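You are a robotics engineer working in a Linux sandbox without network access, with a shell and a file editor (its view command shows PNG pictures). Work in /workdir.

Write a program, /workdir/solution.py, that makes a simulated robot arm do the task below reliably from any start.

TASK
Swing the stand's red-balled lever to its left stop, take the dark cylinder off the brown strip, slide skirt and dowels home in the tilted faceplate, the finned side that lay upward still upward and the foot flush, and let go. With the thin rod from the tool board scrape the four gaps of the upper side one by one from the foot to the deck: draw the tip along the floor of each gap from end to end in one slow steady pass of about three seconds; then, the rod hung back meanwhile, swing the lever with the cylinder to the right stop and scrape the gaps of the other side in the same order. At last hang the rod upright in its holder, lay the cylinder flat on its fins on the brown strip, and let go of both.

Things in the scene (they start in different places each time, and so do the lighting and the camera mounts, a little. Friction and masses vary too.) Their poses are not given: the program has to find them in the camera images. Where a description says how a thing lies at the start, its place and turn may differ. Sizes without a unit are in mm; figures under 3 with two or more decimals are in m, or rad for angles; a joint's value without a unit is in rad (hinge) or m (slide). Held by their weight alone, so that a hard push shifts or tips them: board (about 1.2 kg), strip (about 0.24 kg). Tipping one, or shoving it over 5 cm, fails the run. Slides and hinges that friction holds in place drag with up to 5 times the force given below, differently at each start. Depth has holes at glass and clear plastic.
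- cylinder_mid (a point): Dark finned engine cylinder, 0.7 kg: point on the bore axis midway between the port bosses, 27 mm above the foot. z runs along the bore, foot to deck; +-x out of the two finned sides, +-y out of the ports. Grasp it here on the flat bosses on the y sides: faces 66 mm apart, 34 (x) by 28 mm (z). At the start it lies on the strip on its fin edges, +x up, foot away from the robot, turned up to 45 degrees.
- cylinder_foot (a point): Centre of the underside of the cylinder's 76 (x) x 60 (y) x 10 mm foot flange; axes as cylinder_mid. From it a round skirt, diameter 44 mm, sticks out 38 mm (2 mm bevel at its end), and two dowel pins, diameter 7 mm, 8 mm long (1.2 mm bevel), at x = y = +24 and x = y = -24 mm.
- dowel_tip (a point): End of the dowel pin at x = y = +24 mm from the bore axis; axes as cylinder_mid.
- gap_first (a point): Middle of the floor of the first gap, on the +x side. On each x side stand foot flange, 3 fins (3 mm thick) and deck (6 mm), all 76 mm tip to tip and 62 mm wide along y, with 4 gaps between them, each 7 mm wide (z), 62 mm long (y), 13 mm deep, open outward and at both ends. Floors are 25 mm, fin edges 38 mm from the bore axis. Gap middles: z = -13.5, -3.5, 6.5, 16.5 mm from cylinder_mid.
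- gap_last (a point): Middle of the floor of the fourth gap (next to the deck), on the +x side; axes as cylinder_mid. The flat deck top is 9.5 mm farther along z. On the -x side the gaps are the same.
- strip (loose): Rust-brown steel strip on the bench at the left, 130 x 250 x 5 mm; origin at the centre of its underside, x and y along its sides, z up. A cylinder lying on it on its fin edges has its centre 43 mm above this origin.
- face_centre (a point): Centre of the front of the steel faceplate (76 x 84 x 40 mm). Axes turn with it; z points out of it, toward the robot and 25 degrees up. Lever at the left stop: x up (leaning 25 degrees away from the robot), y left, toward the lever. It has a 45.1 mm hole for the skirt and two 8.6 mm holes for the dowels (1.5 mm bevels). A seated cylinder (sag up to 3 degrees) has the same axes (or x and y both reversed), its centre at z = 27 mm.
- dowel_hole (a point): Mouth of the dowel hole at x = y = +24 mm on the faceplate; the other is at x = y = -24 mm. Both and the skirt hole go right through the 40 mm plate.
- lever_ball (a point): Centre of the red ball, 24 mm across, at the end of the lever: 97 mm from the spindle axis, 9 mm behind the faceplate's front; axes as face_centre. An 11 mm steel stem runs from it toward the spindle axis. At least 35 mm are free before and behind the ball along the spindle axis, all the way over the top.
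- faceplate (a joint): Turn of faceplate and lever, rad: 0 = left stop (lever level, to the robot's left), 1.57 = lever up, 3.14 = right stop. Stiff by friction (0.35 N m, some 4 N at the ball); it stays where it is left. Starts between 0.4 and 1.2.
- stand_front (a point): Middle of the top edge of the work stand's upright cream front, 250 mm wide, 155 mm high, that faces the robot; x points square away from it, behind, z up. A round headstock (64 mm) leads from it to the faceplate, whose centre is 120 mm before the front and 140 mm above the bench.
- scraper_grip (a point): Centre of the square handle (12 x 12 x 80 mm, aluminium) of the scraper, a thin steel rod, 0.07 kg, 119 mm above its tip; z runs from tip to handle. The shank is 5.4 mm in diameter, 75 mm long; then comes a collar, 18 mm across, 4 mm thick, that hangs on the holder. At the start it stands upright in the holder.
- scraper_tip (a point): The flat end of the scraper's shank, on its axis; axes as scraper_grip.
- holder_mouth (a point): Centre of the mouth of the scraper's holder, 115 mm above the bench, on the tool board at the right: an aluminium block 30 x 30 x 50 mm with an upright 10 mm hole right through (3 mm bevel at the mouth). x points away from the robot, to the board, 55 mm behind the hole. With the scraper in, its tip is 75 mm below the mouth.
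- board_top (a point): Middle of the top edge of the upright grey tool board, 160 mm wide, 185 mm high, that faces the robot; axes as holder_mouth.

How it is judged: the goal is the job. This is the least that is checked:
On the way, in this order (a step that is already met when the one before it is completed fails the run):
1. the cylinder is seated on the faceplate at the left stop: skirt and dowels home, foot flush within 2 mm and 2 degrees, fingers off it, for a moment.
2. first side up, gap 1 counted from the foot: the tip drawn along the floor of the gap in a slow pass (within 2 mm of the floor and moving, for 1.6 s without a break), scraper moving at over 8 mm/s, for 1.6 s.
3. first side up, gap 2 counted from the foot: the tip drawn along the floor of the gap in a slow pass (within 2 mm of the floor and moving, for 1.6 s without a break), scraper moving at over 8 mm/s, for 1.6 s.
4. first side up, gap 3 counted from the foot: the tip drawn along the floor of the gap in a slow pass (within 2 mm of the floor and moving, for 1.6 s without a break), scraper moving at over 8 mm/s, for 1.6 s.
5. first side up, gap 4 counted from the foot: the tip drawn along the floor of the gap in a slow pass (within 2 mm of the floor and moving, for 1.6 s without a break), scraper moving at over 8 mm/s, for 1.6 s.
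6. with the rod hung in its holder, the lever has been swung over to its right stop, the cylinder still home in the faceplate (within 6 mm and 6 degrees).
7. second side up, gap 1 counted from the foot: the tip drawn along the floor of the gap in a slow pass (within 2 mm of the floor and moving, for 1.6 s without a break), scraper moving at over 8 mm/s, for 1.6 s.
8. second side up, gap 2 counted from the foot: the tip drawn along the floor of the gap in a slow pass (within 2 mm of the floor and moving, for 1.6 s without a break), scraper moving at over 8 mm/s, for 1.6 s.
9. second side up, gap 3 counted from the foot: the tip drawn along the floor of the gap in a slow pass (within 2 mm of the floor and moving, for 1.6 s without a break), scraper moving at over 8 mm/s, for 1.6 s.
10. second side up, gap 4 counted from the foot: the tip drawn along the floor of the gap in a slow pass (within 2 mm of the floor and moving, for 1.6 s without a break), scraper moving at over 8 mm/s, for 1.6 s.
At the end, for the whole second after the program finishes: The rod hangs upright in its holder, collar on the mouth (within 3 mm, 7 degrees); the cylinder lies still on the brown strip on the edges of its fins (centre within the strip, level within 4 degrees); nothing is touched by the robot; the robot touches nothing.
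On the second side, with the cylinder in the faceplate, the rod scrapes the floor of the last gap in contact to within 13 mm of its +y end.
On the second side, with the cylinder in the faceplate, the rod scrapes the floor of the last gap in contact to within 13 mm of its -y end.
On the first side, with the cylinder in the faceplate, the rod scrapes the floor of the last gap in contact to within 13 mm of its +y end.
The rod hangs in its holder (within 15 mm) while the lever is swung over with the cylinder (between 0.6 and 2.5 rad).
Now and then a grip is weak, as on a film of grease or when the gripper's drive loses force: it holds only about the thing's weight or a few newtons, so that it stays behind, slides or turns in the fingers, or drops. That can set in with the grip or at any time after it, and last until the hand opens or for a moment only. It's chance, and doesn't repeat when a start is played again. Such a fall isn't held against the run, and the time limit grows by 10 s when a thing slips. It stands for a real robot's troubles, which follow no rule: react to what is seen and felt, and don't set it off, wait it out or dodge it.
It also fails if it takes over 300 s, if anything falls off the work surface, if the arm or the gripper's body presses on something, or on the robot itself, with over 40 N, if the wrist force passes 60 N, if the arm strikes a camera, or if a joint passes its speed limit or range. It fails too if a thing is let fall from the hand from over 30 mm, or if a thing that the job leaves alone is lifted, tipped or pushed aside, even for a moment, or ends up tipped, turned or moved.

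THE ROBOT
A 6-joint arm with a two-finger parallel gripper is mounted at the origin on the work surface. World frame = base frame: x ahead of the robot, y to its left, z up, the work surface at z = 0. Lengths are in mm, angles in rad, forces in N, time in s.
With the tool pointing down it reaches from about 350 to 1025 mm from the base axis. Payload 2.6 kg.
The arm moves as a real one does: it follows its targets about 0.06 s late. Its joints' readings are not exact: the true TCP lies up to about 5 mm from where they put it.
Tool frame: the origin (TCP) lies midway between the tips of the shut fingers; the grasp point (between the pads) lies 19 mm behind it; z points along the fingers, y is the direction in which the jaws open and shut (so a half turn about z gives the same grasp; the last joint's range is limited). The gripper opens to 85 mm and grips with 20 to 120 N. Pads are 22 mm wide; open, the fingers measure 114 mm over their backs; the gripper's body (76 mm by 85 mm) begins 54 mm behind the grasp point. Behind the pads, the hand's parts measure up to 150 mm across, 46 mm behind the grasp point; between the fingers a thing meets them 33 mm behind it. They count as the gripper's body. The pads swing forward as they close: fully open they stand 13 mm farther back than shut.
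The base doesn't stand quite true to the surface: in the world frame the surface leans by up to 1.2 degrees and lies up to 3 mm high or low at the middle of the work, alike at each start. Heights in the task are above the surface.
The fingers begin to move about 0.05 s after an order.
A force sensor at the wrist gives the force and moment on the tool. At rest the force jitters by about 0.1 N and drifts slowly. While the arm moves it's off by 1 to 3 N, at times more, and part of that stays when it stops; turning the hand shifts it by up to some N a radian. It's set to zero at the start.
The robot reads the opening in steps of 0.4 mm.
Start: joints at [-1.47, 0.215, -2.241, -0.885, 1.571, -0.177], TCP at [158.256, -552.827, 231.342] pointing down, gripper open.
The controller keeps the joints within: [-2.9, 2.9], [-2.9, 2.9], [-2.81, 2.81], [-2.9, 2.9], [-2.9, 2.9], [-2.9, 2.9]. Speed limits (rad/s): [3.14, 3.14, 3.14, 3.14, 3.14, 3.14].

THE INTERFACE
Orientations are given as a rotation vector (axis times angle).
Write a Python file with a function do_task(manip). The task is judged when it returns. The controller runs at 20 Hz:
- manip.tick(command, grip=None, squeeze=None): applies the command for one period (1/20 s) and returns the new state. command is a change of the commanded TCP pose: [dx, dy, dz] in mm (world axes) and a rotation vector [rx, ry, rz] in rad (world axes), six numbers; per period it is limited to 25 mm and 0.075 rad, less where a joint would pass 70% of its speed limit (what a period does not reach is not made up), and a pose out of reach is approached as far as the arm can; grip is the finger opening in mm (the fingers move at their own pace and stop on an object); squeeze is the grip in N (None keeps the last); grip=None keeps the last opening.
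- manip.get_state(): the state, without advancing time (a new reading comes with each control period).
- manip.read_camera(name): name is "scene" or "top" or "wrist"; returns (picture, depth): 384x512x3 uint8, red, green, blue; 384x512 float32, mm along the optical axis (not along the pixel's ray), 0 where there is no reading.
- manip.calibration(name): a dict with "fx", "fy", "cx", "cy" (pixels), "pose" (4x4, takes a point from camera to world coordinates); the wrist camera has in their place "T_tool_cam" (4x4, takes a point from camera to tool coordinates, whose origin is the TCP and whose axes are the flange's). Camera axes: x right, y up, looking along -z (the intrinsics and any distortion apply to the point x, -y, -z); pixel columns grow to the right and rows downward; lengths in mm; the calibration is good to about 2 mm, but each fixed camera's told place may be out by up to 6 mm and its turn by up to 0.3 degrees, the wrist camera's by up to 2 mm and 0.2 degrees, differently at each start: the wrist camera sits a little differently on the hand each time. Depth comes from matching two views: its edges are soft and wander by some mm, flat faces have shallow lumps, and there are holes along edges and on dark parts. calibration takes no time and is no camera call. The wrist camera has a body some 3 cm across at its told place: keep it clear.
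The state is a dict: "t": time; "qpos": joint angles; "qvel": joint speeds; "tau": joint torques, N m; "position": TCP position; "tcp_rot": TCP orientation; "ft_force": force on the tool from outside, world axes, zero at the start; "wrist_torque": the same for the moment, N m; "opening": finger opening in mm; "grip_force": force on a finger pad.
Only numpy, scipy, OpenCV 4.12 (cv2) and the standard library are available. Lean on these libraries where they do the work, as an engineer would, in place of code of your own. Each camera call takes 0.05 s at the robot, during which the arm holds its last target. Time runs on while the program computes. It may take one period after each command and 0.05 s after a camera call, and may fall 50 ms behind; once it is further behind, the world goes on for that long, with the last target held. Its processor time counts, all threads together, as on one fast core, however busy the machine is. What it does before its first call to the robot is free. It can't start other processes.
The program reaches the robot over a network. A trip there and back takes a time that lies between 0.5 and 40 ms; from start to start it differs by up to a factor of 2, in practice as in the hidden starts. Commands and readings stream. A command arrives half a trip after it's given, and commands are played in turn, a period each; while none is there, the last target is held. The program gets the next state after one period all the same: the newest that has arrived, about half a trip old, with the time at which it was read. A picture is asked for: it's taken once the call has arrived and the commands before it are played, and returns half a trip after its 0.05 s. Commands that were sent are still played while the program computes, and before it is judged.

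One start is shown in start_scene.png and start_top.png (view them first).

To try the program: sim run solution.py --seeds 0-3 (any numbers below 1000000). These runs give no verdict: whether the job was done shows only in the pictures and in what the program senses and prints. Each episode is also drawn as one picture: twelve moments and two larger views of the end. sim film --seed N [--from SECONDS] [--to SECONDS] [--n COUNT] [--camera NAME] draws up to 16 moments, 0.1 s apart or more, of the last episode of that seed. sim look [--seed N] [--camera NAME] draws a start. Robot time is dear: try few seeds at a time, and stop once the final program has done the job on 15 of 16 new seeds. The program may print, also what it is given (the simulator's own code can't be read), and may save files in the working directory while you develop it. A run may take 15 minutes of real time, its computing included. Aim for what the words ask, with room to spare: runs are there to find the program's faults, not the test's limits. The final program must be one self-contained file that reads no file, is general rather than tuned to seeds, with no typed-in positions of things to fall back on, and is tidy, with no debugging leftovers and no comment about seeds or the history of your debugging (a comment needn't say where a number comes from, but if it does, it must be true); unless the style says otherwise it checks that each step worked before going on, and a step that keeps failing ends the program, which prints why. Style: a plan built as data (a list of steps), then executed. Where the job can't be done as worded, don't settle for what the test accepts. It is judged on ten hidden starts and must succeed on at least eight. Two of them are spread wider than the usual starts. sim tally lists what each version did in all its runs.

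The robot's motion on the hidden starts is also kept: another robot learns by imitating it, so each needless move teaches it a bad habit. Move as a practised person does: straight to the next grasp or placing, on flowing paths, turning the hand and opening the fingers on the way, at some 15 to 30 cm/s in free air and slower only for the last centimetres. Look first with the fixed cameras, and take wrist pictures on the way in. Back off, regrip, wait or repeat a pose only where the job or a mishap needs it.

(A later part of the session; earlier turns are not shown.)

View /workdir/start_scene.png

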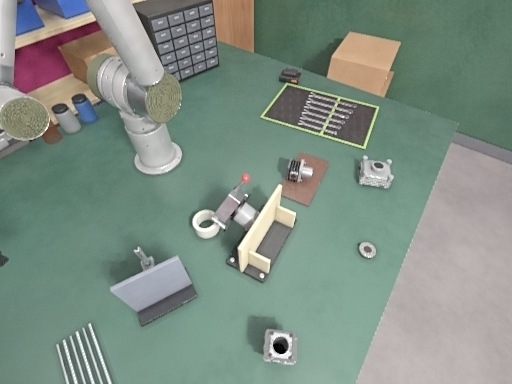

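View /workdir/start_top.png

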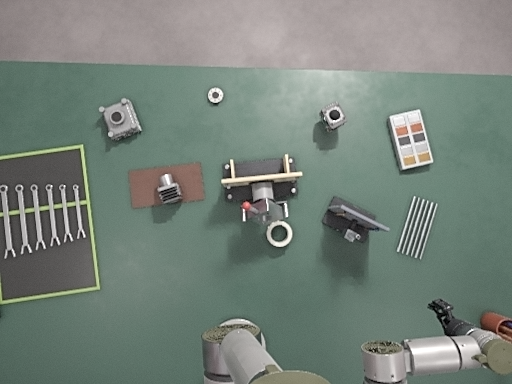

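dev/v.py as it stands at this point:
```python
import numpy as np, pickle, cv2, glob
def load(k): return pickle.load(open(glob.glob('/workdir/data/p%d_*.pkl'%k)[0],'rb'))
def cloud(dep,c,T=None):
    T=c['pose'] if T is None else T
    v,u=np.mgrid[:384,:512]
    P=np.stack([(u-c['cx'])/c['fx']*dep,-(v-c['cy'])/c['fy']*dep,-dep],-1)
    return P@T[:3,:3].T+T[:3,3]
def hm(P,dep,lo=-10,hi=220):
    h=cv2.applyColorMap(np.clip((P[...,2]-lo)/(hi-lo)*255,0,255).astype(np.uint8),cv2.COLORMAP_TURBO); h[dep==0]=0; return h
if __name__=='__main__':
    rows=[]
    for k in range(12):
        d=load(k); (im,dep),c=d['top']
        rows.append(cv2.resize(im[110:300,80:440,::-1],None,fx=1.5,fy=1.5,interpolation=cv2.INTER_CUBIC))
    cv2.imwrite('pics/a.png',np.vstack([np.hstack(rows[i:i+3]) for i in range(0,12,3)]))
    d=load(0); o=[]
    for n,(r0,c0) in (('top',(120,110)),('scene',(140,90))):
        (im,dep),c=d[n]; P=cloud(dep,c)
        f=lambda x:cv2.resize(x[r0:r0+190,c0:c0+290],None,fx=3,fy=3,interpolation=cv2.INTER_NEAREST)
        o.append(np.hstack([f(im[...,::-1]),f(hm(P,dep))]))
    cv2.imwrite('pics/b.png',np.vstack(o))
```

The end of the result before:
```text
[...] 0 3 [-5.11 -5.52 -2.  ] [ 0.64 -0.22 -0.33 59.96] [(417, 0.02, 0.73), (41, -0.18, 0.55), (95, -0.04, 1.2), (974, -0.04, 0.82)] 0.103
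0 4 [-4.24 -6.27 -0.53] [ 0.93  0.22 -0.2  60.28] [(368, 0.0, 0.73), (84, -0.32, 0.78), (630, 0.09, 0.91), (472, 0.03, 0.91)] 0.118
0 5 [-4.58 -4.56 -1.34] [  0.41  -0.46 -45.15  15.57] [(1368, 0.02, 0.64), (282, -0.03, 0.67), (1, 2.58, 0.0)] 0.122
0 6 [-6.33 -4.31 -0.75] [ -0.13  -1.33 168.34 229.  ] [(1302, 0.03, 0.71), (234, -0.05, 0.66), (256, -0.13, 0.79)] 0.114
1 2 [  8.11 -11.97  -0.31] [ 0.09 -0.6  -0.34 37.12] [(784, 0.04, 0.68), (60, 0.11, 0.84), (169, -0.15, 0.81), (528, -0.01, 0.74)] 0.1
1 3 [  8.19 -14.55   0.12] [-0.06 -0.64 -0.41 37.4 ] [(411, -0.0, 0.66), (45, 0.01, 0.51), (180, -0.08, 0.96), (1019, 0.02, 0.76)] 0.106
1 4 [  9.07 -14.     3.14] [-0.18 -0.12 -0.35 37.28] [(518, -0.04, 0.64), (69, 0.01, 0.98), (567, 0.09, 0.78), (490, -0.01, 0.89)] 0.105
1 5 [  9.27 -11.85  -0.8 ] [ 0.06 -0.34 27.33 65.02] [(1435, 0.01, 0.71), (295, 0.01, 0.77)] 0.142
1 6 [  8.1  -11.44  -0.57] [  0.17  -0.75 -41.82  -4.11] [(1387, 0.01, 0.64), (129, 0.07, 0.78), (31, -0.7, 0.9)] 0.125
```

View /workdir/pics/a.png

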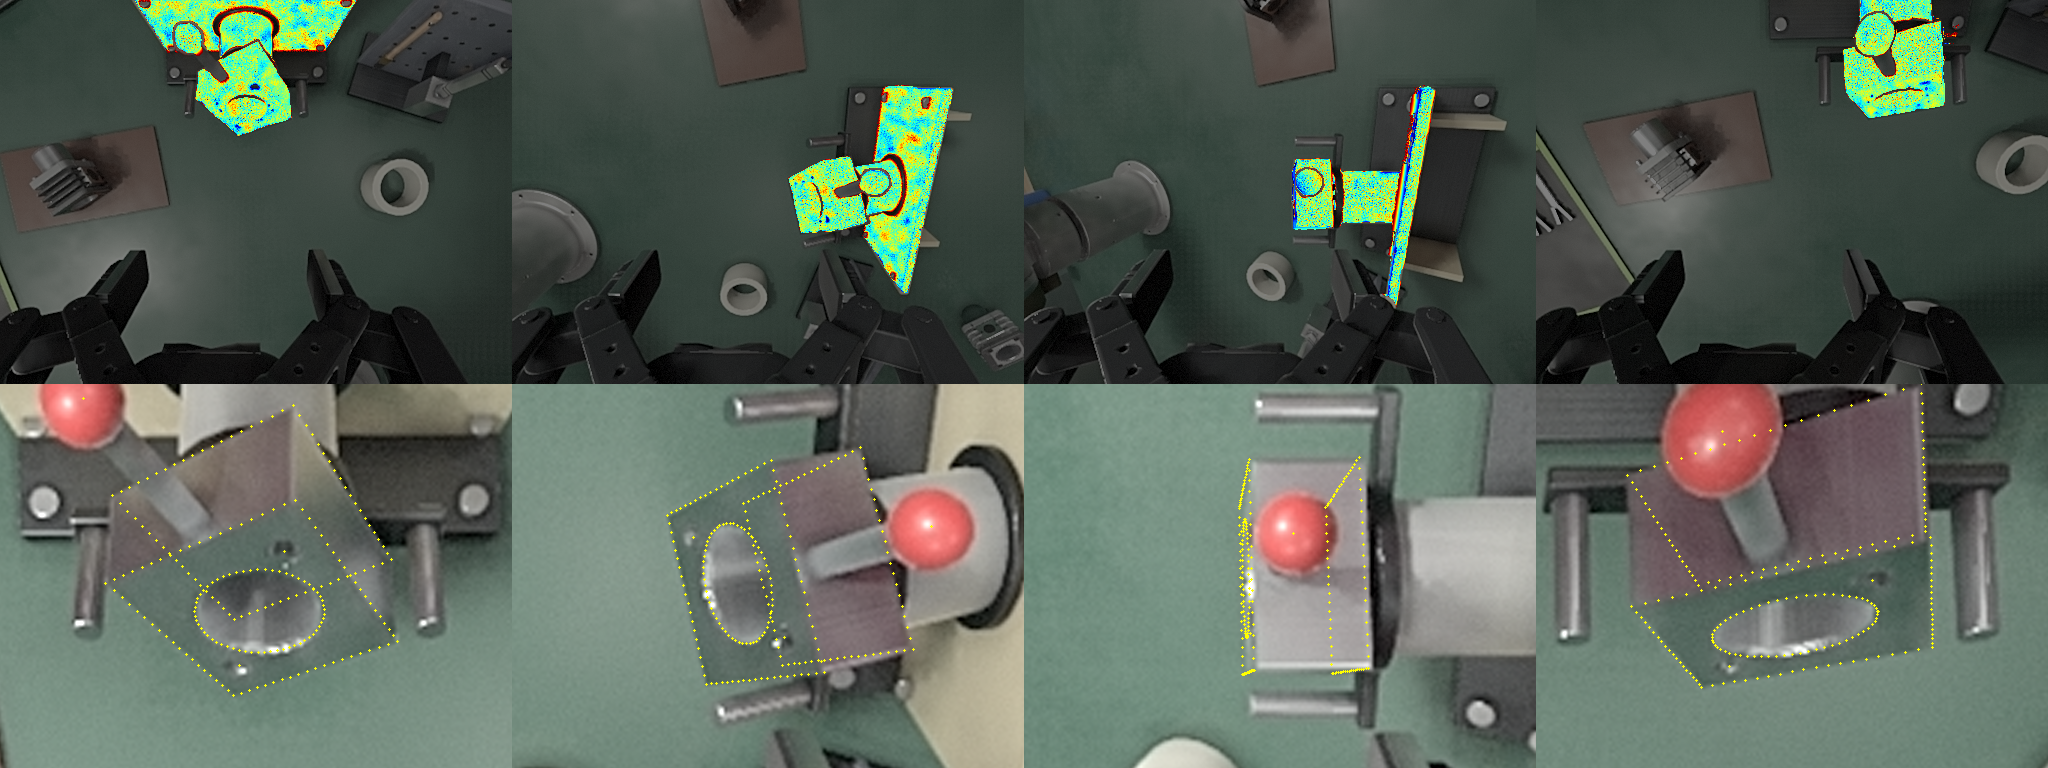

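```bash
cd /workdir; cat > solution.py <<'E'
"""Seat a finned cylinder in a work stand, scrape its gaps on both sides, and put everything back.

Poses are 4x4 matrices in the robot's frame; lengths are in mm, forces in N.
"""
from collections import namedtuple

import cv2
import numpy as np
from scipy.optimize import least_squares
from scipy.spatial.transform import Rotation, Slerp

DT = 0.05
X, Y, Z = np.eye(3)


class StepFailed(Exception):
    """A step did not work; `resume` names the step to go on from (None: the same step again)."""

    def __init__(self, why, resume=None):
        super().__init__(why)
        self.resume = resume


# ---------------------------------------------------------------- geometry

def pose(position=(0, 0, 0), rotvec=(0, 0, 0)):
    T = np.eye(4)
    T[:3, :3] = Rotation.from_rotvec(rotvec).as_matrix()
    T[:3, 3] = position
    return T


def turn(rotvec):
    return pose(rotvec=rotvec)


def shifted(T, offset):
    """T moved by an offset given in world axes."""
    return pose(offset) @ T


def inverse(T):
    return np.linalg.inv(T)


def to_world(T, points):
    return np.asarray(points, float) @ T[:3, :3].T + T[:3, 3]


def to_local(T, points):
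    return (points - T[:3, 3]) @ T[:3, :3]


def rotvec_of(T):
    return Rotation.from_matrix(T[:3, :3]).as_rotvec()


def heading(axis):
    return np.arctan2(axis[1], axis[0])


def wrap(angle, period):
    return (angle + period / 2) % period - period / 2


TILT = np.radians(25)
FACE_ON_STAND = pose((-120, 0, 140), (TILT - np.pi / 2) * Y)  # from the bench below the stand's front
LYING = turn(-np.pi / 2 * Y)              # a cylinder on its fins, foot toward +x
SEATED = pose((0, 0, 27))                 # cylinder in the faceplate
BALL = np.array([0, 97.0, -9.0])          # in the faceplate
LEFT, RIGHT = 0.0, np.pi                  # lever stops
GAPS = (-13.5, -3.5, 6.5, 16.5)
FLOOR, FIN_EDGE = 25.0, 38.0
SKIRT = 38.0
SHANK = 75.0
HANDLE_TOP = 84.0                         # above the holder's mouth

# Orientations of the hand, pointing along -x of the faceplate or the cylinder.
JAWS_ON_BOSSES = turn(-np.pi / 2 * Y) @ turn(np.pi * Z)
JAWS_ALONG_BORE = JAWS_ON_BOSSES @ turn(np.pi / 2 * Z)
HAND_DOWN = turn(np.pi * X)

CYLINDER_GRASP = pose((-9, 0, 0)) @ JAWS_ON_BOSSES
ROD_GRASP_HEIGHT = 44.0                   # of the TCP above the mouth

FAST, CARRY, NEAR = 280.0, 230.0, 110.0   # mm/s
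TURN_RATE = 1.0                           # rad/s


# ---------------------------------------------------------------- shapes, as signed distances

def box(P, centre, half):
    q = np.abs(P - centre) - half
    return np.linalg.norm(np.maximum(q, 0), axis=1) + np.minimum(q.max(axis=1), 0)


def pin(P, centre, radius, half_length):
    """A round bar along z."""
    P = P - centre
    a, b = np.hypot(P[:, 0], P[:, 1]) - radius, np.abs(P[:, 2]) - half_length
    return np.hypot(np.maximum(a, 0), np.maximum(b, 0)) + np.minimum(np.maximum(a, b), 0)


def plate_frame(face, lever):
    return face @ turn(-lever * Z)


def stand_shape(P, lever):
    """Faceplate, ball, headstock and front, in the frame of the faceplate at the left stop."""
    Q = to_local(turn(-lever * Z), P)
    plate = np.maximum(box(Q, (0, 0, -20), (38, 42, 20)), 22.55 - np.hypot(Q[:, 0], Q[:, 1]))
    return np.minimum.reduce([plate, np.linalg.norm(Q - BALL, axis=1) - 12, pin(P, (0, 0, -95), 32, 50),
                              box(to_world(FACE_ON_STAND, P), (6, 0, 85), (6, 125, 70))])


def cylinder_shape(P):
    """The cylinder with its gaps filled in: depth does not resolve them."""
    return np.minimum.reduce([box(P, (0, 0, -22), (38, 30, 5)), box(P, (0, 0, 4.5), (38, 31, 21.5)),
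                              pin(P, (0, 0, -46), 22, 19)])


def among_fins(P):
    return (P[:, 2] > -18.5) & (P[:, 2] < 21.5) & (np.abs(P[:, 1]) < 45)


def holder_shape(P):
    return np.minimum(box(P, (0, 0, -25), (15, 15, 25)), box(P, (60, 0, -15), (5, 80, 85)))


def handle_shape(P):
    """In the rod's frame, whose origin is the underside of the collar."""
    return box(P, (0, 0, 44), (6, 6, 40))


def fit(shape, points, start, spread, extra=(), gates=(12, 3.5), count=900):
    """Fit a shape to depth points.

    `spread` is the expected error of `start` in its six coordinates (0: held fixed), followed by that of the
    shape's `extra` parameters. Returns the pose, those parameters and the number of points on the shape.
    """
    spread = np.asarray(spread, float)
    free = spread > 0

    def unpack(u):
        x = np.zeros(len(spread))
        x[free] = u * spread[free]
        return start @ pose(x[:3], x[3:6]), np.add(extra, x[6:])

    def distance(u, P):
        T, more = unpack(u)
        return shape(to_local(T, P), *more)

    u = np.zeros(free.sum())
    points = points[np.abs(distance(u, points)) < gates[0] + 8]
    for gate in gates:
        P = points[np.abs(distance(u, points)) < gate]
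        P = P[::len(P) // count + 1]
        if len(P) < 20:
            return (*unpack(u), 0)
        u = least_squares(lambda v: np.r_[distance(v, P), 2 * v], u, loss="soft_l1", f_scale=0.8,
                          ftol=1e-3, max_nfev=10).x
    return (*unpack(u), int((np.abs(distance(u, points)) < 1.5).sum()))


# ---------------------------------------------------------------- pictures

class View:
    """One picture with its depth, placed in the world."""

    def __init__(self, picture, depth, calibration, camera):
        self.picture, self.depth, self.camera = picture, depth, camera
        self.focal = np.array([calibration["fx"], -calibration["fy"]])
        self.centre = np.array([calibration["cx"], calibration["cy"]])
        rows, columns = np.indices(depth.shape)
        rays = np.dstack([(columns - self.centre[0]) / self.focal[0], (rows - self.centre[1]) / self.focal[1],
                          -np.ones(depth.shape)])
        self.cloud = to_world(camera, rays * depth[..., None])
        self.valid = depth > 0
        self.red, self.green, self.blue = picture.astype(np.float32).transpose(2, 0, 1)

    def surface(self, centre, radius):
        """Depth points around a place, without those blurred across an edge."""
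        kernel = np.ones((5, 5), np.uint8)
        step = cv2.dilate(self.depth, kernel) - cv2.erode(np.where(self.valid, self.depth, np.float32(1e4)), kernel)
        P = self.cloud[self.valid & (step < 0.06 * self.depth)]
        P = P[np.abs(P[:, 2] - centre[2]) < radius]
        return P[np.linalg.norm(P - centre, axis=1) < radius]

    def brightness(self, points):
        """Grey values at a 2-D array of world points."""
        q = to_local(self.camera, points)
        pixels = (self.centre + self.focal * q[..., :2] / -q[..., 2:]).astype(np.float32)
        return cv2.remap((self.red + self.green + self.blue) / 3, pixels, None, cv2.INTER_LINEAR)

    def is_red(self):
        return self.valid & (self.red > 1.6 * self.green) & (self.red > 1.5 * self.blue) & (self.red > 70)


def blobs(mask, least):
    """Connected regions of at least so many pixels, largest first."""
    _, labels, stats, _ = cv2.connectedComponentsWithStats(mask.astype(np.uint8))
    areas = stats[:, cv2.CC_STAT_AREA]
    return [labels == i for i in np.argsort(-areas) if i and areas[i] >= least]


def bench_frame(points):
    """The frame on the bench's plane that lies nearest to the world frame."""
    P = points[np.abs(points[:, 2]) < 30][::9]
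    for tolerance in (10, 4, 3, 2):
        A = np.c_[P[:, :2], np.ones(len(P))]
        plane = np.linalg.lstsq(A, P[:, 2], rcond=None)[0]
        P = P[np.abs(A @ plane - P[:, 2]) < tolerance]
    return pose((0, 0, plane[2]), (plane[1], -plane[0], 0))


def top_edge(P):
    """Frame on the bench below the middle of an upright's top edge (x away from the robot), and its length."""
    middle = P[:, :2].mean(axis=0)
    along = np.linalg.svd(P[:, :2] - middle, full_matrices=False)[2][0]
    across = np.array([along[1], -along[0]])
    across *= np.sign(across @ middle)
    low, high = np.percentile((P[:, :2] - middle) @ along, (1, 99))
    return pose((*(middle + along * (low + high) / 2), 0), heading(across) * Z), high - low


def lever_angle(face, ball):
    x, y, _ = to_local(face, ball)
    return np.pi / 2 - np.arctan2(y, x)


# ---------------------------------------------------------------- the arm

class Arm:
    """Keeps the commanded pose and moves it, freely or giving way to contact."""

    def __init__(self, manip):
        self.manip = manip
        self.state = manip.get_state()
        self.target = self.measured()
        self.zero = np.zeros(3)

    def measured(self):
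        return pose(self.state["position"], self.state["tcp_rot"])

    @property
    def force(self):
        return self.state["ft_force"] - self.zero

    @property
    def opening(self):
        return self.state["opening"]

    def step(self, target=None, grip=None, squeeze=None):
        target = self.target if target is None else target
        command = np.r_[target[:3, 3] - self.target[:3, 3], rotvec_of(target @ inverse(self.target))]
        self.state = self.manip.tick(command, grip, squeeze)
        self.target = target

    def settle(self):
        """Let the arm catch up, then take its pose as the commanded one and the force as zero."""
        for _ in range(10):
            self.step()
            if np.abs(self.state["qvel"]).max() < 0.015:
                break
        self.target = self.measured()
        self.zero = self.state["ft_force"].copy()

    def look(self, name="wrist"):
        if name == "wrist":
            self.settle()
        picture, depth = self.manip.read_camera(name)
        calibration = self.manip.calibration(name)
        self.state = self.manip.get_state()
        if name != "wrist":
            return View(picture, depth, calibration, calibration["pose"])
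        self.target = self.measured()
        self.zero = self.state["ft_force"].copy()
        return View(picture, depth, calibration, self.target @ calibration["T_tool_cam"])

    def path(self, legs, blend):
        """One pose per period through (pose, speed) legs, corners and ends rounded over `blend` seconds."""
        poses = np.array([self.target] + [T for T, _ in legs])
        rotations = Rotation.from_matrix(poses[:, :3, :3])
        lengths = np.linalg.norm(np.diff(poses[:, :3, 3], axis=0), axis=1)
        angles = (rotations[1:] * rotations[:-1].inv()).magnitude()
        times = np.r_[0, np.cumsum(np.maximum(lengths / [v for _, v in legs], angles / TURN_RATE) + 1e-4)]
        window = np.hanning(round(blend / DT) + 2)[1:-1]
        t = np.clip(DT * np.arange(2 - len(window), np.ceil(times[-1] / DT) + len(window)), 0, times[-1])
        quaternions = Slerp(times, rotations)(t).as_quat()
        quaternions *= np.sign(quaternions @ quaternions[len(t) // 2])[:, None]
        columns = [np.interp(t, times, c) for c in poses[:, :3, 3].T] + list(quaternions.T)
        smooth = np.array([np.convolve(c, window / window.sum(), "valid") for c in columns]).T
        return [pose(row[:3], rotvec) for row, rotvec in zip(smooth, Rotation.from_quat(smooth[:, 3:]).as_rotvec())]

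    def move(self, *legs, blend=0.5, grip=None, watch=None):
        """Move through free air; `watch` is called each period and may raise."""
        for T in self.path(legs, blend):
            self.step(T, grip)
            if watch:
                watch()
            if np.linalg.norm(self.force) > 30:
                raise StepFailed("the hand ran into something")

    def give(self, axes, gain=0.02, slack=1.5):
        """The displacement that eases the contact force along the given unit vectors."""
        axes = np.atleast_2d(axes)
        f = axes @ self.force
        return np.clip(gain * (f - np.clip(f, -slack, slack)), -0.6, 0.6) @ axes

    def grasp(self, width, squeeze):
        """Shut the fingers, centring the hand on what they meet; True if that has the given width."""
        for _ in range(40):
            before = self.opening
            self.step(shifted(self.target, self.give(self.target[:3, 1])), 0, squeeze)
            if self.state["grip_force"] > 0.5 * squeeze and abs(self.opening - before) < 0.2:
                break
        return abs(self.opening - width) < 2

    def release(self, opening):
        start = self.opening
        for _ in range(20):
            self.step(grip=opening)
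            if self.opening > min(start + 8, opening - 2):
                break


# ---------------------------------------------------------------- the job

class Job:
    """What is known of the scene, and the steps that act on it."""

    def __init__(self, manip):
        self.arm = Arm(manip)
        self.bench = self.face = self.lever = self.holder = self.strip = self.cylinder = None
        self.rod = None
        self.held = None      # pose of the thing in the hand, in the tool frame

    @property
    def up(self):
        return self.bench[:3, 2]

    # -- looking

    def survey(self):
        """Find everything roughly with the top camera."""
        view = self.arm.look("top")
        reach = np.hypot(view.cloud[..., 0], view.cloud[..., 1])
        area = view.valid & (view.cloud[..., 0] > 200) & (reach > 300) & (reach < 1000)
        self.bench = bench_frame(view.cloud[area])
        P = to_local(self.bench, view.cloud)
        height = P[..., 2]
        r, g, b = view.red, view.green, view.blue

        cream = area & (np.abs(height - 150) < 14) & (r > 1.08 * b) & (g > 1.05 * b) & (r < 1.3 * g)
        fronts = [top_edge(P[m]) for m in blobs(cream, 40)]
        balls = blobs(area & view.is_red() & (height > 110), 6)
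        if not fronts or not balls:
            raise StepFailed("the stand is not to be seen")
        self.face = self.bench @ fronts[0][0] @ pose((-6, 0, 0)) @ FACE_ON_STAND
        self.lever = lever_angle(self.face, np.median(view.cloud[balls[0]], axis=0) - 9 * Z)

        off_stand = np.linalg.norm(view.cloud - self.face[:3, 3], axis=2) > 115
        boards = [top_edge(P[m]) for m in blobs(area & off_stand & (np.abs(height - 182) < 14), 30)]
        boards = [T for T, length in boards if abs(length - 150) < 35]
        if not boards:
            raise StepFailed("the tool board is not to be seen")
        self.holder = self.bench @ boards[0] @ pose((-60, 0, 115))

        brown = area & (np.abs(height - 5) < 8) & (r > 1.05 * g) & (r > 1.05 * b)
        parts = [P[m][:, :2] for m in blobs(brown, 150)]
        if not parts:
            raise StepFailed("the strip is not to be seen")
        strip = np.vstack([q for q in parts if np.linalg.norm(q.mean(axis=0) - parts[0].mean(axis=0)) < 220])
        self.strip = self.bench @ pose((*cv2.minAreaRect(strip.astype(np.float32))[0], 0))

        on_strip = np.linalg.norm(view.cloud - self.strip[:3, 3], axis=2) < 200
        lumps = blobs(area & on_strip & (height > 45) & (height < 95), 150)
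        if not lumps:
            raise StepFailed("the cylinder is not to be seen")
        self.cylinder = self.lying_cylinder(view.cloud[lumps[0]], np.radians(np.arange(-60, 61, 6)))

    def lying_cylinder(self, points, headings):
        """The cylinder on its fins that best explains a lump of depth points."""
        points = points[::len(points) // 400 + 1]
        x, y, _ = to_local(self.bench, points).mean(axis=0)
        guesses = [self.bench @ pose((x, y, 43), a * Z) @ LYING @ pose((0, 0, 13)) for a in headings]
        best = min(guesses, key=lambda T: np.abs(cylinder_shape(to_local(T, points))).mean())
        return fit(cylinder_shape, points, best, (3, 10, 10, 0.2, 0, 0))[0]

    def see_stand(self, view, first=False):
        points = view.surface(self.face[:3, 3], 200)
        if first:
            red = view.cloud[view.is_red()]
            expected = to_world(plate_frame(self.face, self.lever), BALL)
            red = red[np.linalg.norm(red - expected, axis=1) < 50]
            if len(red) > 30:
                front = np.median(red, axis=0)
                ray = front - view.camera[:3, 3]
                self.face = shifted(self.face, front + 9 * ray / np.linalg.norm(ray) - expected)
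        spread = (8, 8, 8, 0.03, 0.01, 0, 0.15) if first else (3, 3, 3, 0.003, 0.003, 0, 0.05)
        face, (lever,), found = fit(stand_shape, points, self.face, spread, (self.lever,))
        print("stand", (inverse(self.face) @ face)[:3, 3], np.degrees(rotvec_of(inverse(self.face) @ face)), np.degrees(lever), found)
        if found < 1000:
            raise StepFailed("the faceplate is not where it should be")
        self.face, self.lever = face, lever

    def see_cylinder(self, view, guess, spread):
        points = view.surface(guess[:3, 3], 90)
        T = fit(cylinder_shape, points, guess, spread, gates=(12,))[0]
        T, _, found = fit(cylinder_shape, points[~among_fins(to_local(T, points))], T, spread, gates=(4, 2.5))
        print("cyl", (inverse(guess) @ T)[:3, 3], np.degrees(rotvec_of(inverse(guess) @ T)), found)
        if found < 400:
            raise StepFailed("the cylinder is not where it should be")
        return T

    # -- the lever

    def ball_grasp(self, lever):
        """The hand on the ball. Toward the right stop it leans inward, away from the tool board."""
        lean = 0.26 * np.clip(lever / (np.pi / 2) - 1, 0, 1)
        ball = to_world(turn(-lever * Z), BALL)
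        return self.face @ pose(ball, lean * Z) @ JAWS_ALONG_BORE @ pose((0, 0, 13))

    def first_look(self):
        arm = self.arm
        above = self.ball_grasp(self.lever) @ pose((0, 0, -13), 0.3 * X)
        spot = shifted(above, self.face[:3, :3] @ (30, -15, 75))
        spot[2, 3] = max(spot[2, 3], self.holder[2, 3] + HANDLE_TOP + 55)
        midway = arm.path([(spot, FAST)], DT)
        midway = midway[len(midway) // 3].copy()
        midway[2, 3] = spot[2, 3]
        arm.move((midway, FAST), (spot, FAST), blend=0.7, grip=46)
        view = arm.look()
        bench = bench_frame(view.cloud[view.valid & (view.depth < 600)])
        print("bench", rotvec_of(self.bench), rotvec_of(bench), self.bench[2, 3], bench[2, 3])
        level = bench @ inverse(self.bench)
        for T in (self.face, self.holder, self.strip, self.cylinder):
            T[:3, :3] = level[:3, :3] @ T[:3, :3]
        self.bench = bench
        self.see_stand(view, first=True)

    def swing_lever(self, stop):
        arm = self.arm
        grasp = self.ball_grasp(self.lever)
        legs = [(grasp @ pose((0, 0, -40)), FAST), (grasp, NEAR)]
        if self.lever < 0.2:
            legs = self.clear_of_rod() + [(self.ball_grasp(np.pi / 2) @ pose((0, 0, -20)), FAST), (grasp @ pose((0, 0, -75)), FAST), (grasp, NEAR)]
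        arm.move(*legs, grip=46)
        arm.settle()
        if not arm.grasp(24, 70):
            raise StepFailed("the ball is not in the fingers")
        way = np.sign(stop - self.lever)
        offset = arm.target[:3, 3] - grasp[:3, 3]
        angle, speed, drag = self.lever, 0.0, []
        while True:
            left = way * (stop - angle) * BALL[1]
            speed = min(speed + 25, 150, max(12, 3.5 * (left - 3)))
            angle += way * speed * DT / BALL[1]
            plate = plate_frame(self.face, angle)
            offset += arm.give(plate[:3, 1:3].T)
            arm.step(shifted(self.ball_grasp(angle), offset))
            resisting = -way * arm.force @ plate[:3, 0]
            if left > 4:
                drag.append(resisting)
            elif resisting > np.median(drag[-8:] or [10]) + 8:
                break
            if left < -10 or arm.opening < 19 or np.linalg.norm(arm.force) > 42:
                raise StepFailed("the lever did not come to its stop")
        print("lever", left, resisting, np.median(drag[-8:]), offset)
        self.lever = stop
        arm.release(46)

    def clear_of_rod(self):
        T = self.arm.target
        return [(shifted(T, 55 * self.up), CARRY)]

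    # -- the cylinder

    def pick_cylinder(self):
        arm = self.arm
        hover = self.cylinder @ CYLINDER_GRASP @ pose((0, 0, -85))
        arm.move((arm.target @ pose((0, 0, -45)), CARRY), (hover, FAST), grip=85)
        self.cylinder = self.see_cylinder(arm.look(), self.cylinder, (8, 10, 10, 0.15, 0, 0))
        grasp = self.cylinder @ CYLINDER_GRASP
        arm.move((grasp @ pose((0, 0, -55)), NEAR), (grasp, NEAR), blend=0.35)
        arm.settle()
        if not arm.grasp(66, 110):
            raise StepFailed("the cylinder is not in the fingers")
        self.held = inverse(CYLINDER_GRASP)

    def before_hole(self, clearance):
        """The hand's pose with the held cylinder on the spindle axis, so far short of home."""
        return plate_frame(self.face, self.lever) @ pose((0, 0, clearance)) @ SEATED @ inverse(self.held)

    def seat_cylinder(self):
        arm = self.arm
        ready = self.before_hole(SKIRT + 14)
        lifted = shifted(arm.target, 70 * self.up)
        aside = shifted(ready, self.face[:3, :3] @ (0, 90, 25))
        arm.move((lifted, CARRY), (aside, CARRY), (ready, CARRY), blend=0.6)
        view = arm.look()
        self.held = inverse(arm.target) @ self.see_cylinder(view, arm.target @ self.held, (4, 2, 4, 0.005, 0.1, 0.005))
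        self.see_stand(view)
        arm.move((self.before_hole(SKIRT + 4), NEAR), blend=0.3)
        axes = self.face[:3, :3].T
        out, offset = SKIRT + 4, np.zeros(3)
        for _ in range(160):
            push = arm.force @ axes[2]
            speed = 18 if out > SKIRT - 5 else 40 if out > 10 else 18 if out > 2 else 8
            out -= DT * speed * np.clip(1 - push / 14, -0.3, 1)
            offset += arm.give(axes[:2])
            arm.step(shifted(self.before_hole(out), offset))
            actual = to_local(self.face, (arm.measured() @ self.held)[:3, 3])[2] - 27
            if push > 10 and actual < 3:
                break
        else:
            raise StepFailed("the cylinder does not go home")
        print("seated", out, actual, axes @ offset, axes @ arm.force)
        self.cylinder = arm.measured() @ self.held
        self.seat_pose = arm.measured()
        self.held = None
        arm.release(85)

    def pull_cylinder(self):
        arm = self.arm
        grasp = self.seat_pose
        arm.move(*self.clear_of_rod(), (grasp @ pose((0, 0, -110)), FAST), grip=85)
        arm.move((grasp @ pose((0, 0, -55)), NEAR), (grasp, NEAR), blend=0.35)
        arm.settle()
        if not arm.grasp(66, 110):
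            raise StepFailed("the cylinder is not in the fingers")
        self.held = inverse(grasp) @ self.cylinder
        axes = self.face[:3, :3].T
        arm.zero += -6.9 * Z
        out, speed = 0, 0
        while out < SKIRT + 6:
            speed = min(speed + 10, 60)
            out += speed * DT
            arm.step(shifted(arm.target, speed * DT * axes[2] + arm.give(axes[:2])))

    def lay_cylinder(self):
        arm = self.arm
        rest = self.strip @ pose((0, 0, 43), heading(-self.face[:3, 2]) * Z) @ LYING @ inverse(self.held)
        aside = shifted(arm.target, self.face[:3, :3] @ (0, 90, 30))
        arm.move((shifted(arm.target, 15 * self.face[:3, 2]), NEAR), (aside, CARRY), (shifted(rest, 60 * self.up), CARRY), (shifted(rest, 12 * self.up), NEAR))
        arm.zero = arm.state["ft_force"].copy()
        for _ in range(40):
            arm.step(shifted(arm.target, -15 * DT * self.up))
            if arm.force @ self.up > 5:
                break
        else:
            raise StepFailed("the cylinder does not meet the strip")
        arm.release(85)
        arm.move((arm.target @ pose((0, 0, -90)), CARRY))

    # -- the rod

    def take_rod(self):
        arm = self.arm
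        natural = heading(self.face[:3, 1]) + np.pi
        base = self.holder @ turn((natural - heading(self.holder[:3, 0])) * Z)
        hover = base @ pose((0, 0, HANDLE_TOP + 20)) @ HAND_DOWN
        rise = arm.target @ pose((0, 0, -100))
        arm.move((rise, CARRY), (hover, FAST))
        view = arm.look()
        points = view.surface(self.holder[:3, 3], 130)
        holder, _, found = fit(holder_shape, points, self.holder, (10, 10, 6, 0, 0, 0.05), gates=(16, 8, 3))
        print("holder", (inverse(self.holder) @ holder)[:3, 3], np.degrees(rotvec_of(inverse(self.holder) @ holder)), found)
        self.holder = holder
        base = self.holder @ turn((natural - heading(self.holder[:3, 0])) * Z)
        points = points[to_local(base, points)[:, 2] > 10]
        fits = [fit(handle_shape, points, base @ turn(a * Z), (3, 3, 2, 0, 0, 0.5), gates=(6, 2)) for a in (-0.5, 0, 0.5)]
        print("rod", [((inverse(base) @ f[0])[:3, 3], np.degrees(rotvec_of(inverse(base) @ f[0]))[2], f[2]) for f in fits])
        rod = max(fits, key=lambda f: f[2])[0]
        spin = heading(rod[:3, 0]) - natural
        self.rod = rod @ turn((wrap(spin, np.pi / 2) - spin) * Z)
        grasp = self.rod @ pose((0, 0, ROD_GRASP_HEIGHT)) @ HAND_DOWN
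        arm.move((grasp @ pose((0, 0, -45)), NEAR), (grasp, NEAR), blend=0.35, grip=36)
        arm.settle()
        ok = arm.grasp(12, 90)
        print("rod opening", arm.opening)
        self.held = inverse(grasp) @ self.rod
        self.hang_pose = arm.target

    def tip_at(self, x, y, z):
        """The hand's pose that puts the rod's tip at a point of the cylinder."""
        tip = to_world(self.held, (0, 0, -SHANK))
        return self.cylinder @ pose((x, y, z)) @ JAWS_ALONG_BORE @ pose(-tip)

    def aim_rod(self):
        arm = self.arm
        out = shifted(arm.target, (SHANK + 25) * self.up)
        arm.move((out, 160), blend=0.3)
        arm.look()
        hover = self.tip_at(FIN_EDGE + 14, 27, GAPS[0])
        arm.move((shifted(hover, self.face[:3, :3] @ (10, -70, 10)), CARRY), (hover, CARRY))
        view = arm.look()
        self.cylinder = self.see_cylinder(view, self.cylinder, (3, 3, 3, 0.01, 0.02, 0.02))

    def scrape(self, gap):
        arm = self.arm
        axes = self.cylinder[:3, :3].T
        way = -1 if gap % 2 == 0 else 1
        y, z = -27 * way, GAPS[gap]
        legs = [(self.tip_at(FIN_EDGE + 3, y, z), 60)]
        if gap:
            legs = [(self.tip_at(FIN_EDGE + 6, y, GAPS[gap - 1]), 70), (self.tip_at(FIN_EDGE + 6, y, z), 60)] + legs
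        arm.move(*legs, blend=0.25)
        arm.zero = arm.state["ft_force"].copy()
        x = FIN_EDGE + 3
        while arm.force @ axes[0] < 2.5 and x > FLOOR - 5:
            x -= 15 * DT
            arm.step(self.tip_at(x, y, z))
        print("gap", gap, "touch", x, axes @ arm.force)
        log = []
        for _ in range(60):
            y += way * 54 / 60
            f = axes @ arm.force
            x += np.clip(0.02 * (f[0] - 4), -0.3, 0.3)
            z += arm.give(axes[2]) @ axes[2]
            arm.step(self.tip_at(x, y, z))
            log.append(f)
        print("   ", x, z - GAPS[gap], np.mean(log, 0), np.std(log, 0))

    def hang_rod(self):
        arm = self.arm
        above = shifted(self.hang_pose, (SHANK + 12) * self.up)
        clear = arm.target @ pose((0, 0, -35))
        arm.move((clear, NEAR), (shifted(above, 30 * self.up), CARRY), (above, NEAR))
        arm.move((shifted(self.hang_pose, 4 * self.up), 80), blend=0.3)
        arm.zero = arm.state["ft_force"].copy()
        for _ in range(20):
            arm.step(shifted(arm.target, -12 * DT * self.up))
            if arm.force @ self.up > 2.5:
                break
        print("hung", arm.target[:3, 3] - self.hang_pose[:3, 3], arm.force)
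        arm.release(40)


Step = namedtuple("Step", "name action arguments")


def scraping(side):
    return [Step(f"take the rod for the {side} side", Job.take_rod, ()),
            Step(f"bring the rod to the {side} side", Job.aim_rod, ()),
            *(Step(f"scrape gap {gap + 1} of the {side} side", Job.scrape, (gap,)) for gap in range(len(GAPS))),
            Step(f"hang the rod after the {side} side", Job.hang_rod, ())]


PLAN = [
    Step("survey the bench", Job.survey, ()),
    Step("look at the stand", Job.first_look, ()),
    Step("swing the lever left", Job.swing_lever, (LEFT,)),
    Step("pick up the cylinder", Job.pick_cylinder, ()),
    Step("seat the cylinder", Job.seat_cylinder, ()),
    *scraping("first"),
    Step("swing the lever right", Job.swing_lever, (RIGHT,)),
    *scraping("second"),
    Step("pull the cylinder out", Job.pull_cylinder, ()),
    Step("lay the cylinder on the strip", Job.lay_cylinder, ()),
]


def do_task(manip):
    job = Job(manip)
    for step in PLAN:
        print(f"{job.arm.state['t']:.1f} {step.name}")
        try:
            step.action(job, *step.arguments)
        except StepFailed as failure:
            print(f"Stopped at '{step.name}': {failure}")
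            return
E
cat > dev/rec.py <<'E'

# ---- development recorder
import pickle, os, traceback, zlib
np.set_printoptions(precision=2, suppress=True, linewidth=200)
_do = do_task
class _Rec:
    def __init__(s, m): s.m=m; s.log=[]; s.pics=[]
    def tick(s,c,grip=None,squeeze=None):
        st=s.m.tick(c,grip,squeeze); s.log.append((np.array(c),grip,st)); return st
    def get_state(s): return s.m.get_state()
    def calibration(s,n): return s.m.calibration(n)
    def read_camera(s,n):
        r=s.m.read_camera(n); s.pics.append((n,r,s.m.calibration(n),s.m.get_state())); return r
_jobs=[]; _snap=[]
_init=Job.__init__
def _i(self,m): _init(self,m); _jobs.append(self)
Job.__init__=_i
_look=Arm.look
def _l(self,*a,**k):
    v=_look(self,*a,**k); _snap.append({k:(x.copy() if hasattr(x,'copy') else x) for k,x in _jobs[0].__dict__.items() if k!='arm'}); return v
Arm.look=_l
def do_task(m):
    r=_Rec(m)
    try: _do(r)
    except Exception: print(traceback.format_exc())
    key='%d'%(zlib.crc32(np.round(m.calibration('top')['pose'][:3,3]).tobytes())%100000)
    print('record',key)
    pickle.dump(dict(log=r.log,pics=r.pics,snap=_snap),open('/workdir/data/r%s.pkl'%key,'wb'))
E
cat > dev/go.sh <<'E'
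cd /workdir; cat solution.py $2 dev/rec.py > dev/run.py; sim run dev/run.py --seeds $1
E
cat > dev/t0.py <<'E'
import sys; sys.path.insert(0,'/workdir')
from solution import *
from v import load
np.set_printoptions(precision=2,suppress=True,linewidth=200)
class M:
    def __init__(s,d): s.d=d
    def get_state(s): return s.d['state']
    def read_camera(s,n): return s.d[n][0]
    def calibration(s,n): return s.d[n][1]
for k in range(12):
    j=Job(M(load(k))); j.survey()
    print(k,j.face[:3,3],round(j.lever,2),j.holder[:3,3],round(heading(j.holder[:3,0]),2),j.strip[:3,3],j.cylinder[:3,3],np.degrees(heading(-j.cylinder[:3,2])).round())
print(JAWS_ON_BOSSES,JAWS_ALONG_BORE,LYING,FACE_ON_STAND,sep='\n')
E
cd dev; python3 t0.py
```

```text
0 [467.63  58.63 151.34] 1.05 [ 457.51 -175.57  124.57] -0.45 [436.99 328.19  13.2 ] [425.99 325.46  48.31] 24.0
1 [487.07 -55.71 137.19] 0.62 [ 524.67 -328.44  109.21] -0.75 [566.21 354.35   2.16] [524.11 377.82  38.46] -11.0
2 [537.23 -42.99 145.18] 0.45 [ 526.12 -257.93  119.49] -0.68 [525.83 291.77   6.1 ] [492.31 282.1   39.88] -4.0
3 [509.93 -19.85 137.25] 0.85 [ 486.5  -335.96  110.27] -0.42 [386.41 345.12  -1.01] [411.78 268.05  35.35] -3.0
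4 [472.88  38.81 146.07] 0.86 [ 566.34 -207.69  120.15] -0.42 [380.42 245.04   6.73] [380.14 318.47  43.46] -13.0
5 [583.58  -7.1  139.35] 0.39 [ 496.22 -179.9   112.82] -0.62 [457.58 309.69   0.86] [458.8  265.05  37.66] -16.0
6 [543.36  13.   148.03] 1.15 [ 466.93 -133.13  122.3 ] -0.8 [438.5  254.96   7.81] [407.06 228.78  42.29] -36.0
7 [460.03  37.96 139.51] 1.04 [ 465.48 -257.86  112.65] -0.69 [368.87 283.74   0.69] [379.65 280.52  38.41] -33.0
8 [431.07  32.5  136.19] 0.6 [ 535.45 -233.38  110.69] -0.38 [476.94 309.16  -1.97] [471.73 320.55  34.17] -12.0
9 [491.64  24.21 139.34] 0.98 [ 479.42 -178.35  113.14] -0.7 [594.25 344.03   1.8 ] [583.58 375.19  38.78] -44.0
10 [561.71  72.43 141.77] 0.78 [ 521.28 -249.51  113.46] -0.74 [406.52 281.61   3.05] [382.51 330.41  38.7 ] 7.0
11 [538.29  -9.45 141.  ] 0.52 [ 444.27 -329.98  114.14] -0.53 [504.2  276.8    2.43] [526.13 260.54  38.82] 21.0
[[-0. -0. -1.  0.]
 [ 0. -1.  0.  0.]
 [-1. -0.  0.  0.]
 [ 0.  0.  0.  1.]]
[[-0.  0. -1.  0.]
 [-1. -0.  0.  0.]
 [-0.  1.  0.  0.]
 [ 0.  0.  0.  1.]]
[[ 0.  0. -1.  0.]
 [ 0.  1.  0.  0.]
 [ 1.  0.  0.  0.]
 [ 0.  0.  0.  1.]]
[[   0.42    0.     -0.91 -120.  ]
 [   0.      1.      0.      0.  ]
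 [   0.91    0.      0.42  140.  ]
 [   0.      0.      0.      1.  ]]
```

```bash
cd /workdir; bash dev/go.sh 0-1
```

```text
seed 0: ran (6.61 s, 0.23 s of it while the program computed)
  peaks (forces smoothed over 0.04 s; joint_speed as a share of its limit): {'wrist_N': 7.26, 'joint_speed': 0.33}
  printed:
    0.0 survey the bench
    0.1 look at the stand
    bench [ 0.01 -0.    0.  ] [ 0.01 -0.01  0.  ] 9.16980538927089 -0.07342544867528768
    stand [-0.29 -0.88  0.28] [0.46 0.15 0.  ] 59.849417820458854 19487
    3.6 swing the lever left
    Stopped at 'swing the lever left': the ball is not in the fingers
    record 40664
seed 1: ran (6.32 s, 0.23 s of it while the program computed)
  peaks (forces smoothed over 0.04 s; joint_speed as a share of its limit): {'wrist_N': 43.23, 'joint_speed': 0.38}
  printed:
    0.0 survey the bench
    0.1 look at the stand
    bench [ 0.01 -0.    0.  ] [ 0.01 -0.01  0.  ] -4.130536917857437 -0.24810358177328953
    stand [-3.34  1.77  0.1 ] [-0.08  0.13  0.  ] 37.22010762222863 27266
    3.3 swing the lever left
    Stopped at 'swing the lever left': the ball is not in the fingers
    record 62672
seed 0 drawn, picture: /workdir/pics/film_16_0.png
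seed 1 drawn, picture: /workdir/pics/film_16_1.png
2 run
```

```bash
cd /workdir/dev; cat > lg.py <<'E'
import pickle,sys,numpy as np
from scipy.spatial.transform import Rotation as Rot
np.set_printoptions(precision=2,suppress=True,linewidth=220)
d=pickle.load(open('/workdir/data/r%s.pkl'%sys.argv[1],'rb')); a,b=map(float,sys.argv[2:4]); n=int(sys.argv[4]) if len(sys.argv)>4 else 1
for c,g,s in [l for l in d['log'] if a<=l[2]['t']<=b][::n]:
    R=Rot.from_rotvec(s['tcp_rot']).as_matrix()
    print('%.2f'%s['t'],'cmd',c[:3]@R,'p',s['position'],'Ft',s['ft_force']@R,'Mt',s['wrist_torque']@R,'op %.1f gf %.0f'%(s['opening'],s['grip_force']))
E
python3 lg.py 62672 4.2 7; python3 lg.py 40664 5.2 7
```

View /workdir/pics/film_16_1.png

```text
4.23 cmd [ 0.03 -0.03  4.67] p [520.54  15.53 198.12] Ft [ 0.39 -1.24  0.68] Mt [ 0.4  -0.   -0.01] op 45.9 gf 0
4.28 cmd [ 0.02 -0.01  3.89] p [518.99  15.41 194.93] Ft [-0.09 -0.45 -0.26] Mt [ 0.36  0.02 -0.01] op 45.9 gf 0
4.33 cmd [ 0.01 -0.01  2.94] p [516.61  15.78 191.34] Ft [-0.33  0.1  -0.32] Mt [ 0.35 -0.03 -0.01] op 45.9 gf 0
4.38 cmd [ 0.01 -0.01  1.96] p [514.11  15.77 187.75] Ft [-0.55 -0.03  0.49] Mt [ 0.33 -0.01 -0.01] op 45.9 gf 0
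4.43 cmd [ 0.  -0.   1.1] p [512.58  15.75 185.17] Ft [ 0.24 -0.18  0.69] Mt [ 0.35  0.01 -0.01] op 45.9 gf 0
4.48 cmd [ 0.   -0.    0.48] p [512.    15.88 183.76] Ft [-0.21 -0.19  0.43] Mt [ 0.35 -0.03 -0.01] op 45.9 gf 0
4.53 cmd [ 0.   -0.    0.14] p [512.    15.7  183.18] Ft [ 0.04 -0.45  0.36] Mt [ 0.34  0.   -0.02] op 45.9 gf 0
4.58 cmd [ 0.   -0.    0.02] p [512.2   15.6  183.06] Ft [ 0.08 -0.41 -0.01] Mt [ 0.35 -0.01 -0.02] op 45.9 gf 0
4.63 cmd [0. 0. 0.] p [512.4   15.62 183.16] Ft [-0.22 -0.6  -0.02] Mt [ 0.37 -0.02 -0.01] op 45.9 gf 0
4.68 cmd [0. 0. 0.] p [512.51  15.41 183.24] Ft [-0.22 -0.45  0.02] Mt [ 0.35 -0.02 -0.01] op 45.9 gf 0
4.73 cmd [0. 0. 0.] p [512.52  15.07 183.2 ] Ft [ 0.02 -0.36  0.1 ] Mt [ 0.36 -0.01 -0.01] op 44.5 gf 0
4.78 cmd [0. 0. 0.] p [512.5   14.85 183.18] Ft [-0.27 -0.4   0.31] Mt [ 0.35 -0.01 -0.01] op 37.8 gf 0
4.83 cmd [0. 0. 0.] p [512.57  14.64 183.23] Ft [-0.23 -0.3  -0.13] Mt [ 0.36 -0.   -0.  ] op 30.4 gf 0
4.88 cmd [0. 0. 0.] p [511.25  14.55 183.38] Ft [-10.34  43.79 -21.56] Mt [-8.82 -2.16  0.27] op 22.9 gf 23
4.93 cmd [-0.   0.6  0. ] p [510.8   14.82 183.51] Ft [ -8.03  41.86 -21.19] Mt [-8.44 -1.47  0.32] op 20.5 gf 73
4.98 cmd [-0.   0.6  0. ] p [510.16  15.48 182.61] Ft [-13.84  34.62 -20.19] Mt [-6.82 -2.82  0.3 ] op 20.5 gf 73
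5.22 cmd [0. 0. 0.] p [513.57  98.05 208.13] Ft [ 0.56  1.47 -6.99] Mt [-0.01  0.07  0.01] op 20.5 gf 73
5.28 cmd [ 0.    0.01 -0.  ] p [513.63  98.05 208.12] Ft [ 0.96  5.52 -5.86] Mt [-0.88  0.15  0.01] op 20.5 gf 73
```

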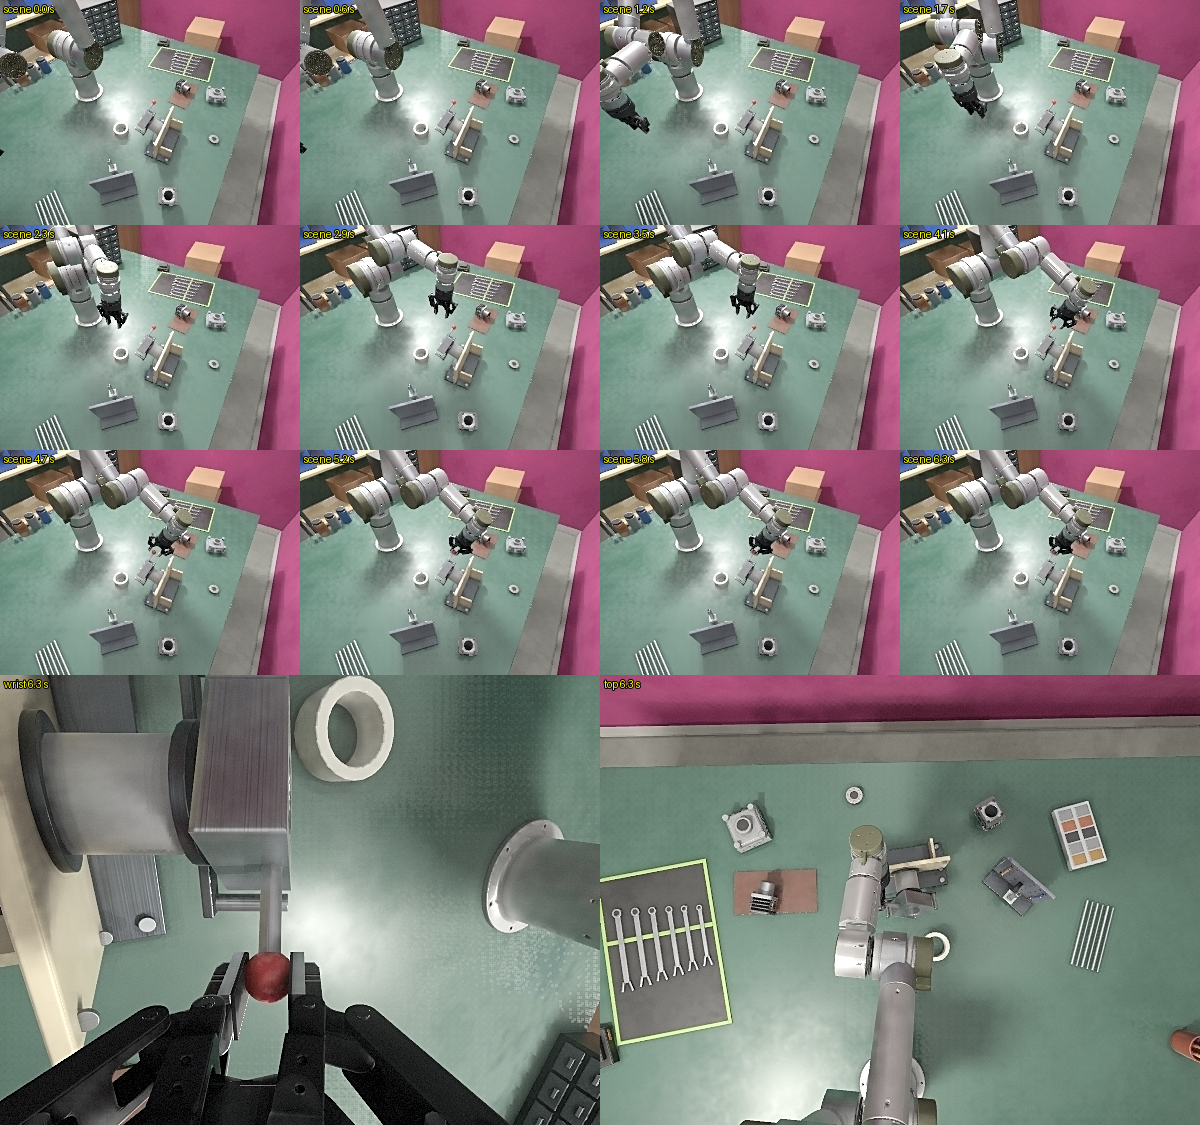

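```bash
cd /workdir; python3 - <<'E'
s=open('solution.py').read()
a=s.index("    def grasp(self"); b=s.index("    def release(")
s=s[:a]+'''    def grasp(self, width, squeeze):
        """Shut the fingers, gently at the end, centring the hand on what they meet."""
        jaws = self.target[:3, 1]
        order = width + 8
        for _ in range(60):
            if self.opening < order + 5 and abs(self.force @ jaws) < 4:
                order -= 1.0
            self.step(shifted(self.target, self.give(jaws, gain=0.03)), order, 20)
            if self.state["grip_force"] > 12 and abs(self.force @ jaws) < 4 or order < width - 4:
                break
        for _ in range(8):
            self.step(shifted(self.target, self.give(jaws)), 0, squeeze)
            if self.state["grip_force"] > 0.8 * squeeze:
                break
        print("grasp", self.opening, self.state["grip_force"], self.force)
        return width - 5 < self.opening < width + 2

'''+s[b:]
s=s.replace("JAWS_ALONG_BORE @ pose((0, 0, 13))","JAWS_ALONG_BORE @ pose((0, 0, 14))").replace("arm.opening < 19","arm.opening < 17")
open('solution.py','w').write(s)
E
bash dev/go.sh 0-1
```

```text
seed 0: ran (25.8 s, 0.5 s of it while the program computed)
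  peaks (forces smoothed over 0.04 s; joint_speed as a share of its limit): {'wrist_N': 30.88, 'joint_speed': 0.42}
  printed:
    0.0 survey the bench
    0.1 look at the stand
    bench [ 0.01 -0.    0.  ] [ 0.01 -0.01  0.  ] 9.16980538927089 -0.06473352538819882
    stand [-0.47 -0.86  0.34] [ 0.51  0.08 -0.  ] 59.94805200420812 19668
    3.6 swing the lever left
    grasp 20.827 64.6022379398346 [-0.29 -0.48  5.68]
    lever -9.74187373414404 23.7883267207471 15.420052628683734 [-1.82  3.53  2.81]
    8.5 pick up the cylinder
    cyl [ 0.88 -1.46  0.42] [ 2.36 -0.    0.  ] 2963
    grasp 63.89300000000001 104.6841037273407 [-3.05 -1.58  6.44]
    13.6 seat the cylinder
    cyl [ 1.61 -0.41  4.56] [-0.44  0.85 -0.01] 12184
    stand [-0.03 -2.41  0.06] [0.02 0.02 0.  ] -0.046141133892524645 28997
    Stopped at 'seat the cylinder': the cylinder does not go home
    record 40664
seed 1: ran (10.07 s, 0.14 s of it while the program computed)
  peaks (forces smoothed over 0.04 s; joint_speed as a share of its limit): {'wrist_N': 39.19, 'joint_speed': 0.38}
  printed:
    0.0 survey the bench
    0.1 look at the stand
    bench [ 0.01 -0.    0.  ] [ 0.01 -0.01  0.  ] -4.130536917857437 -0.2510233077805899
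    stand [-3.22  1.81  0.16] [-0.1   0.12  0.  ] 37.27233846696015 27282
    3.3 swing the lever left
    grasp 20.827 70.40967464447021 [-13.86   1.94   5.09]
    Stopped at 'swing the lever left': the lever did not come to its stop
    record 62672
seed 0 drawn, picture: /workdir/pics/film_18_0.png
seed 1 drawn, picture: /workdir/pics/film_18_1.png
2 run
```

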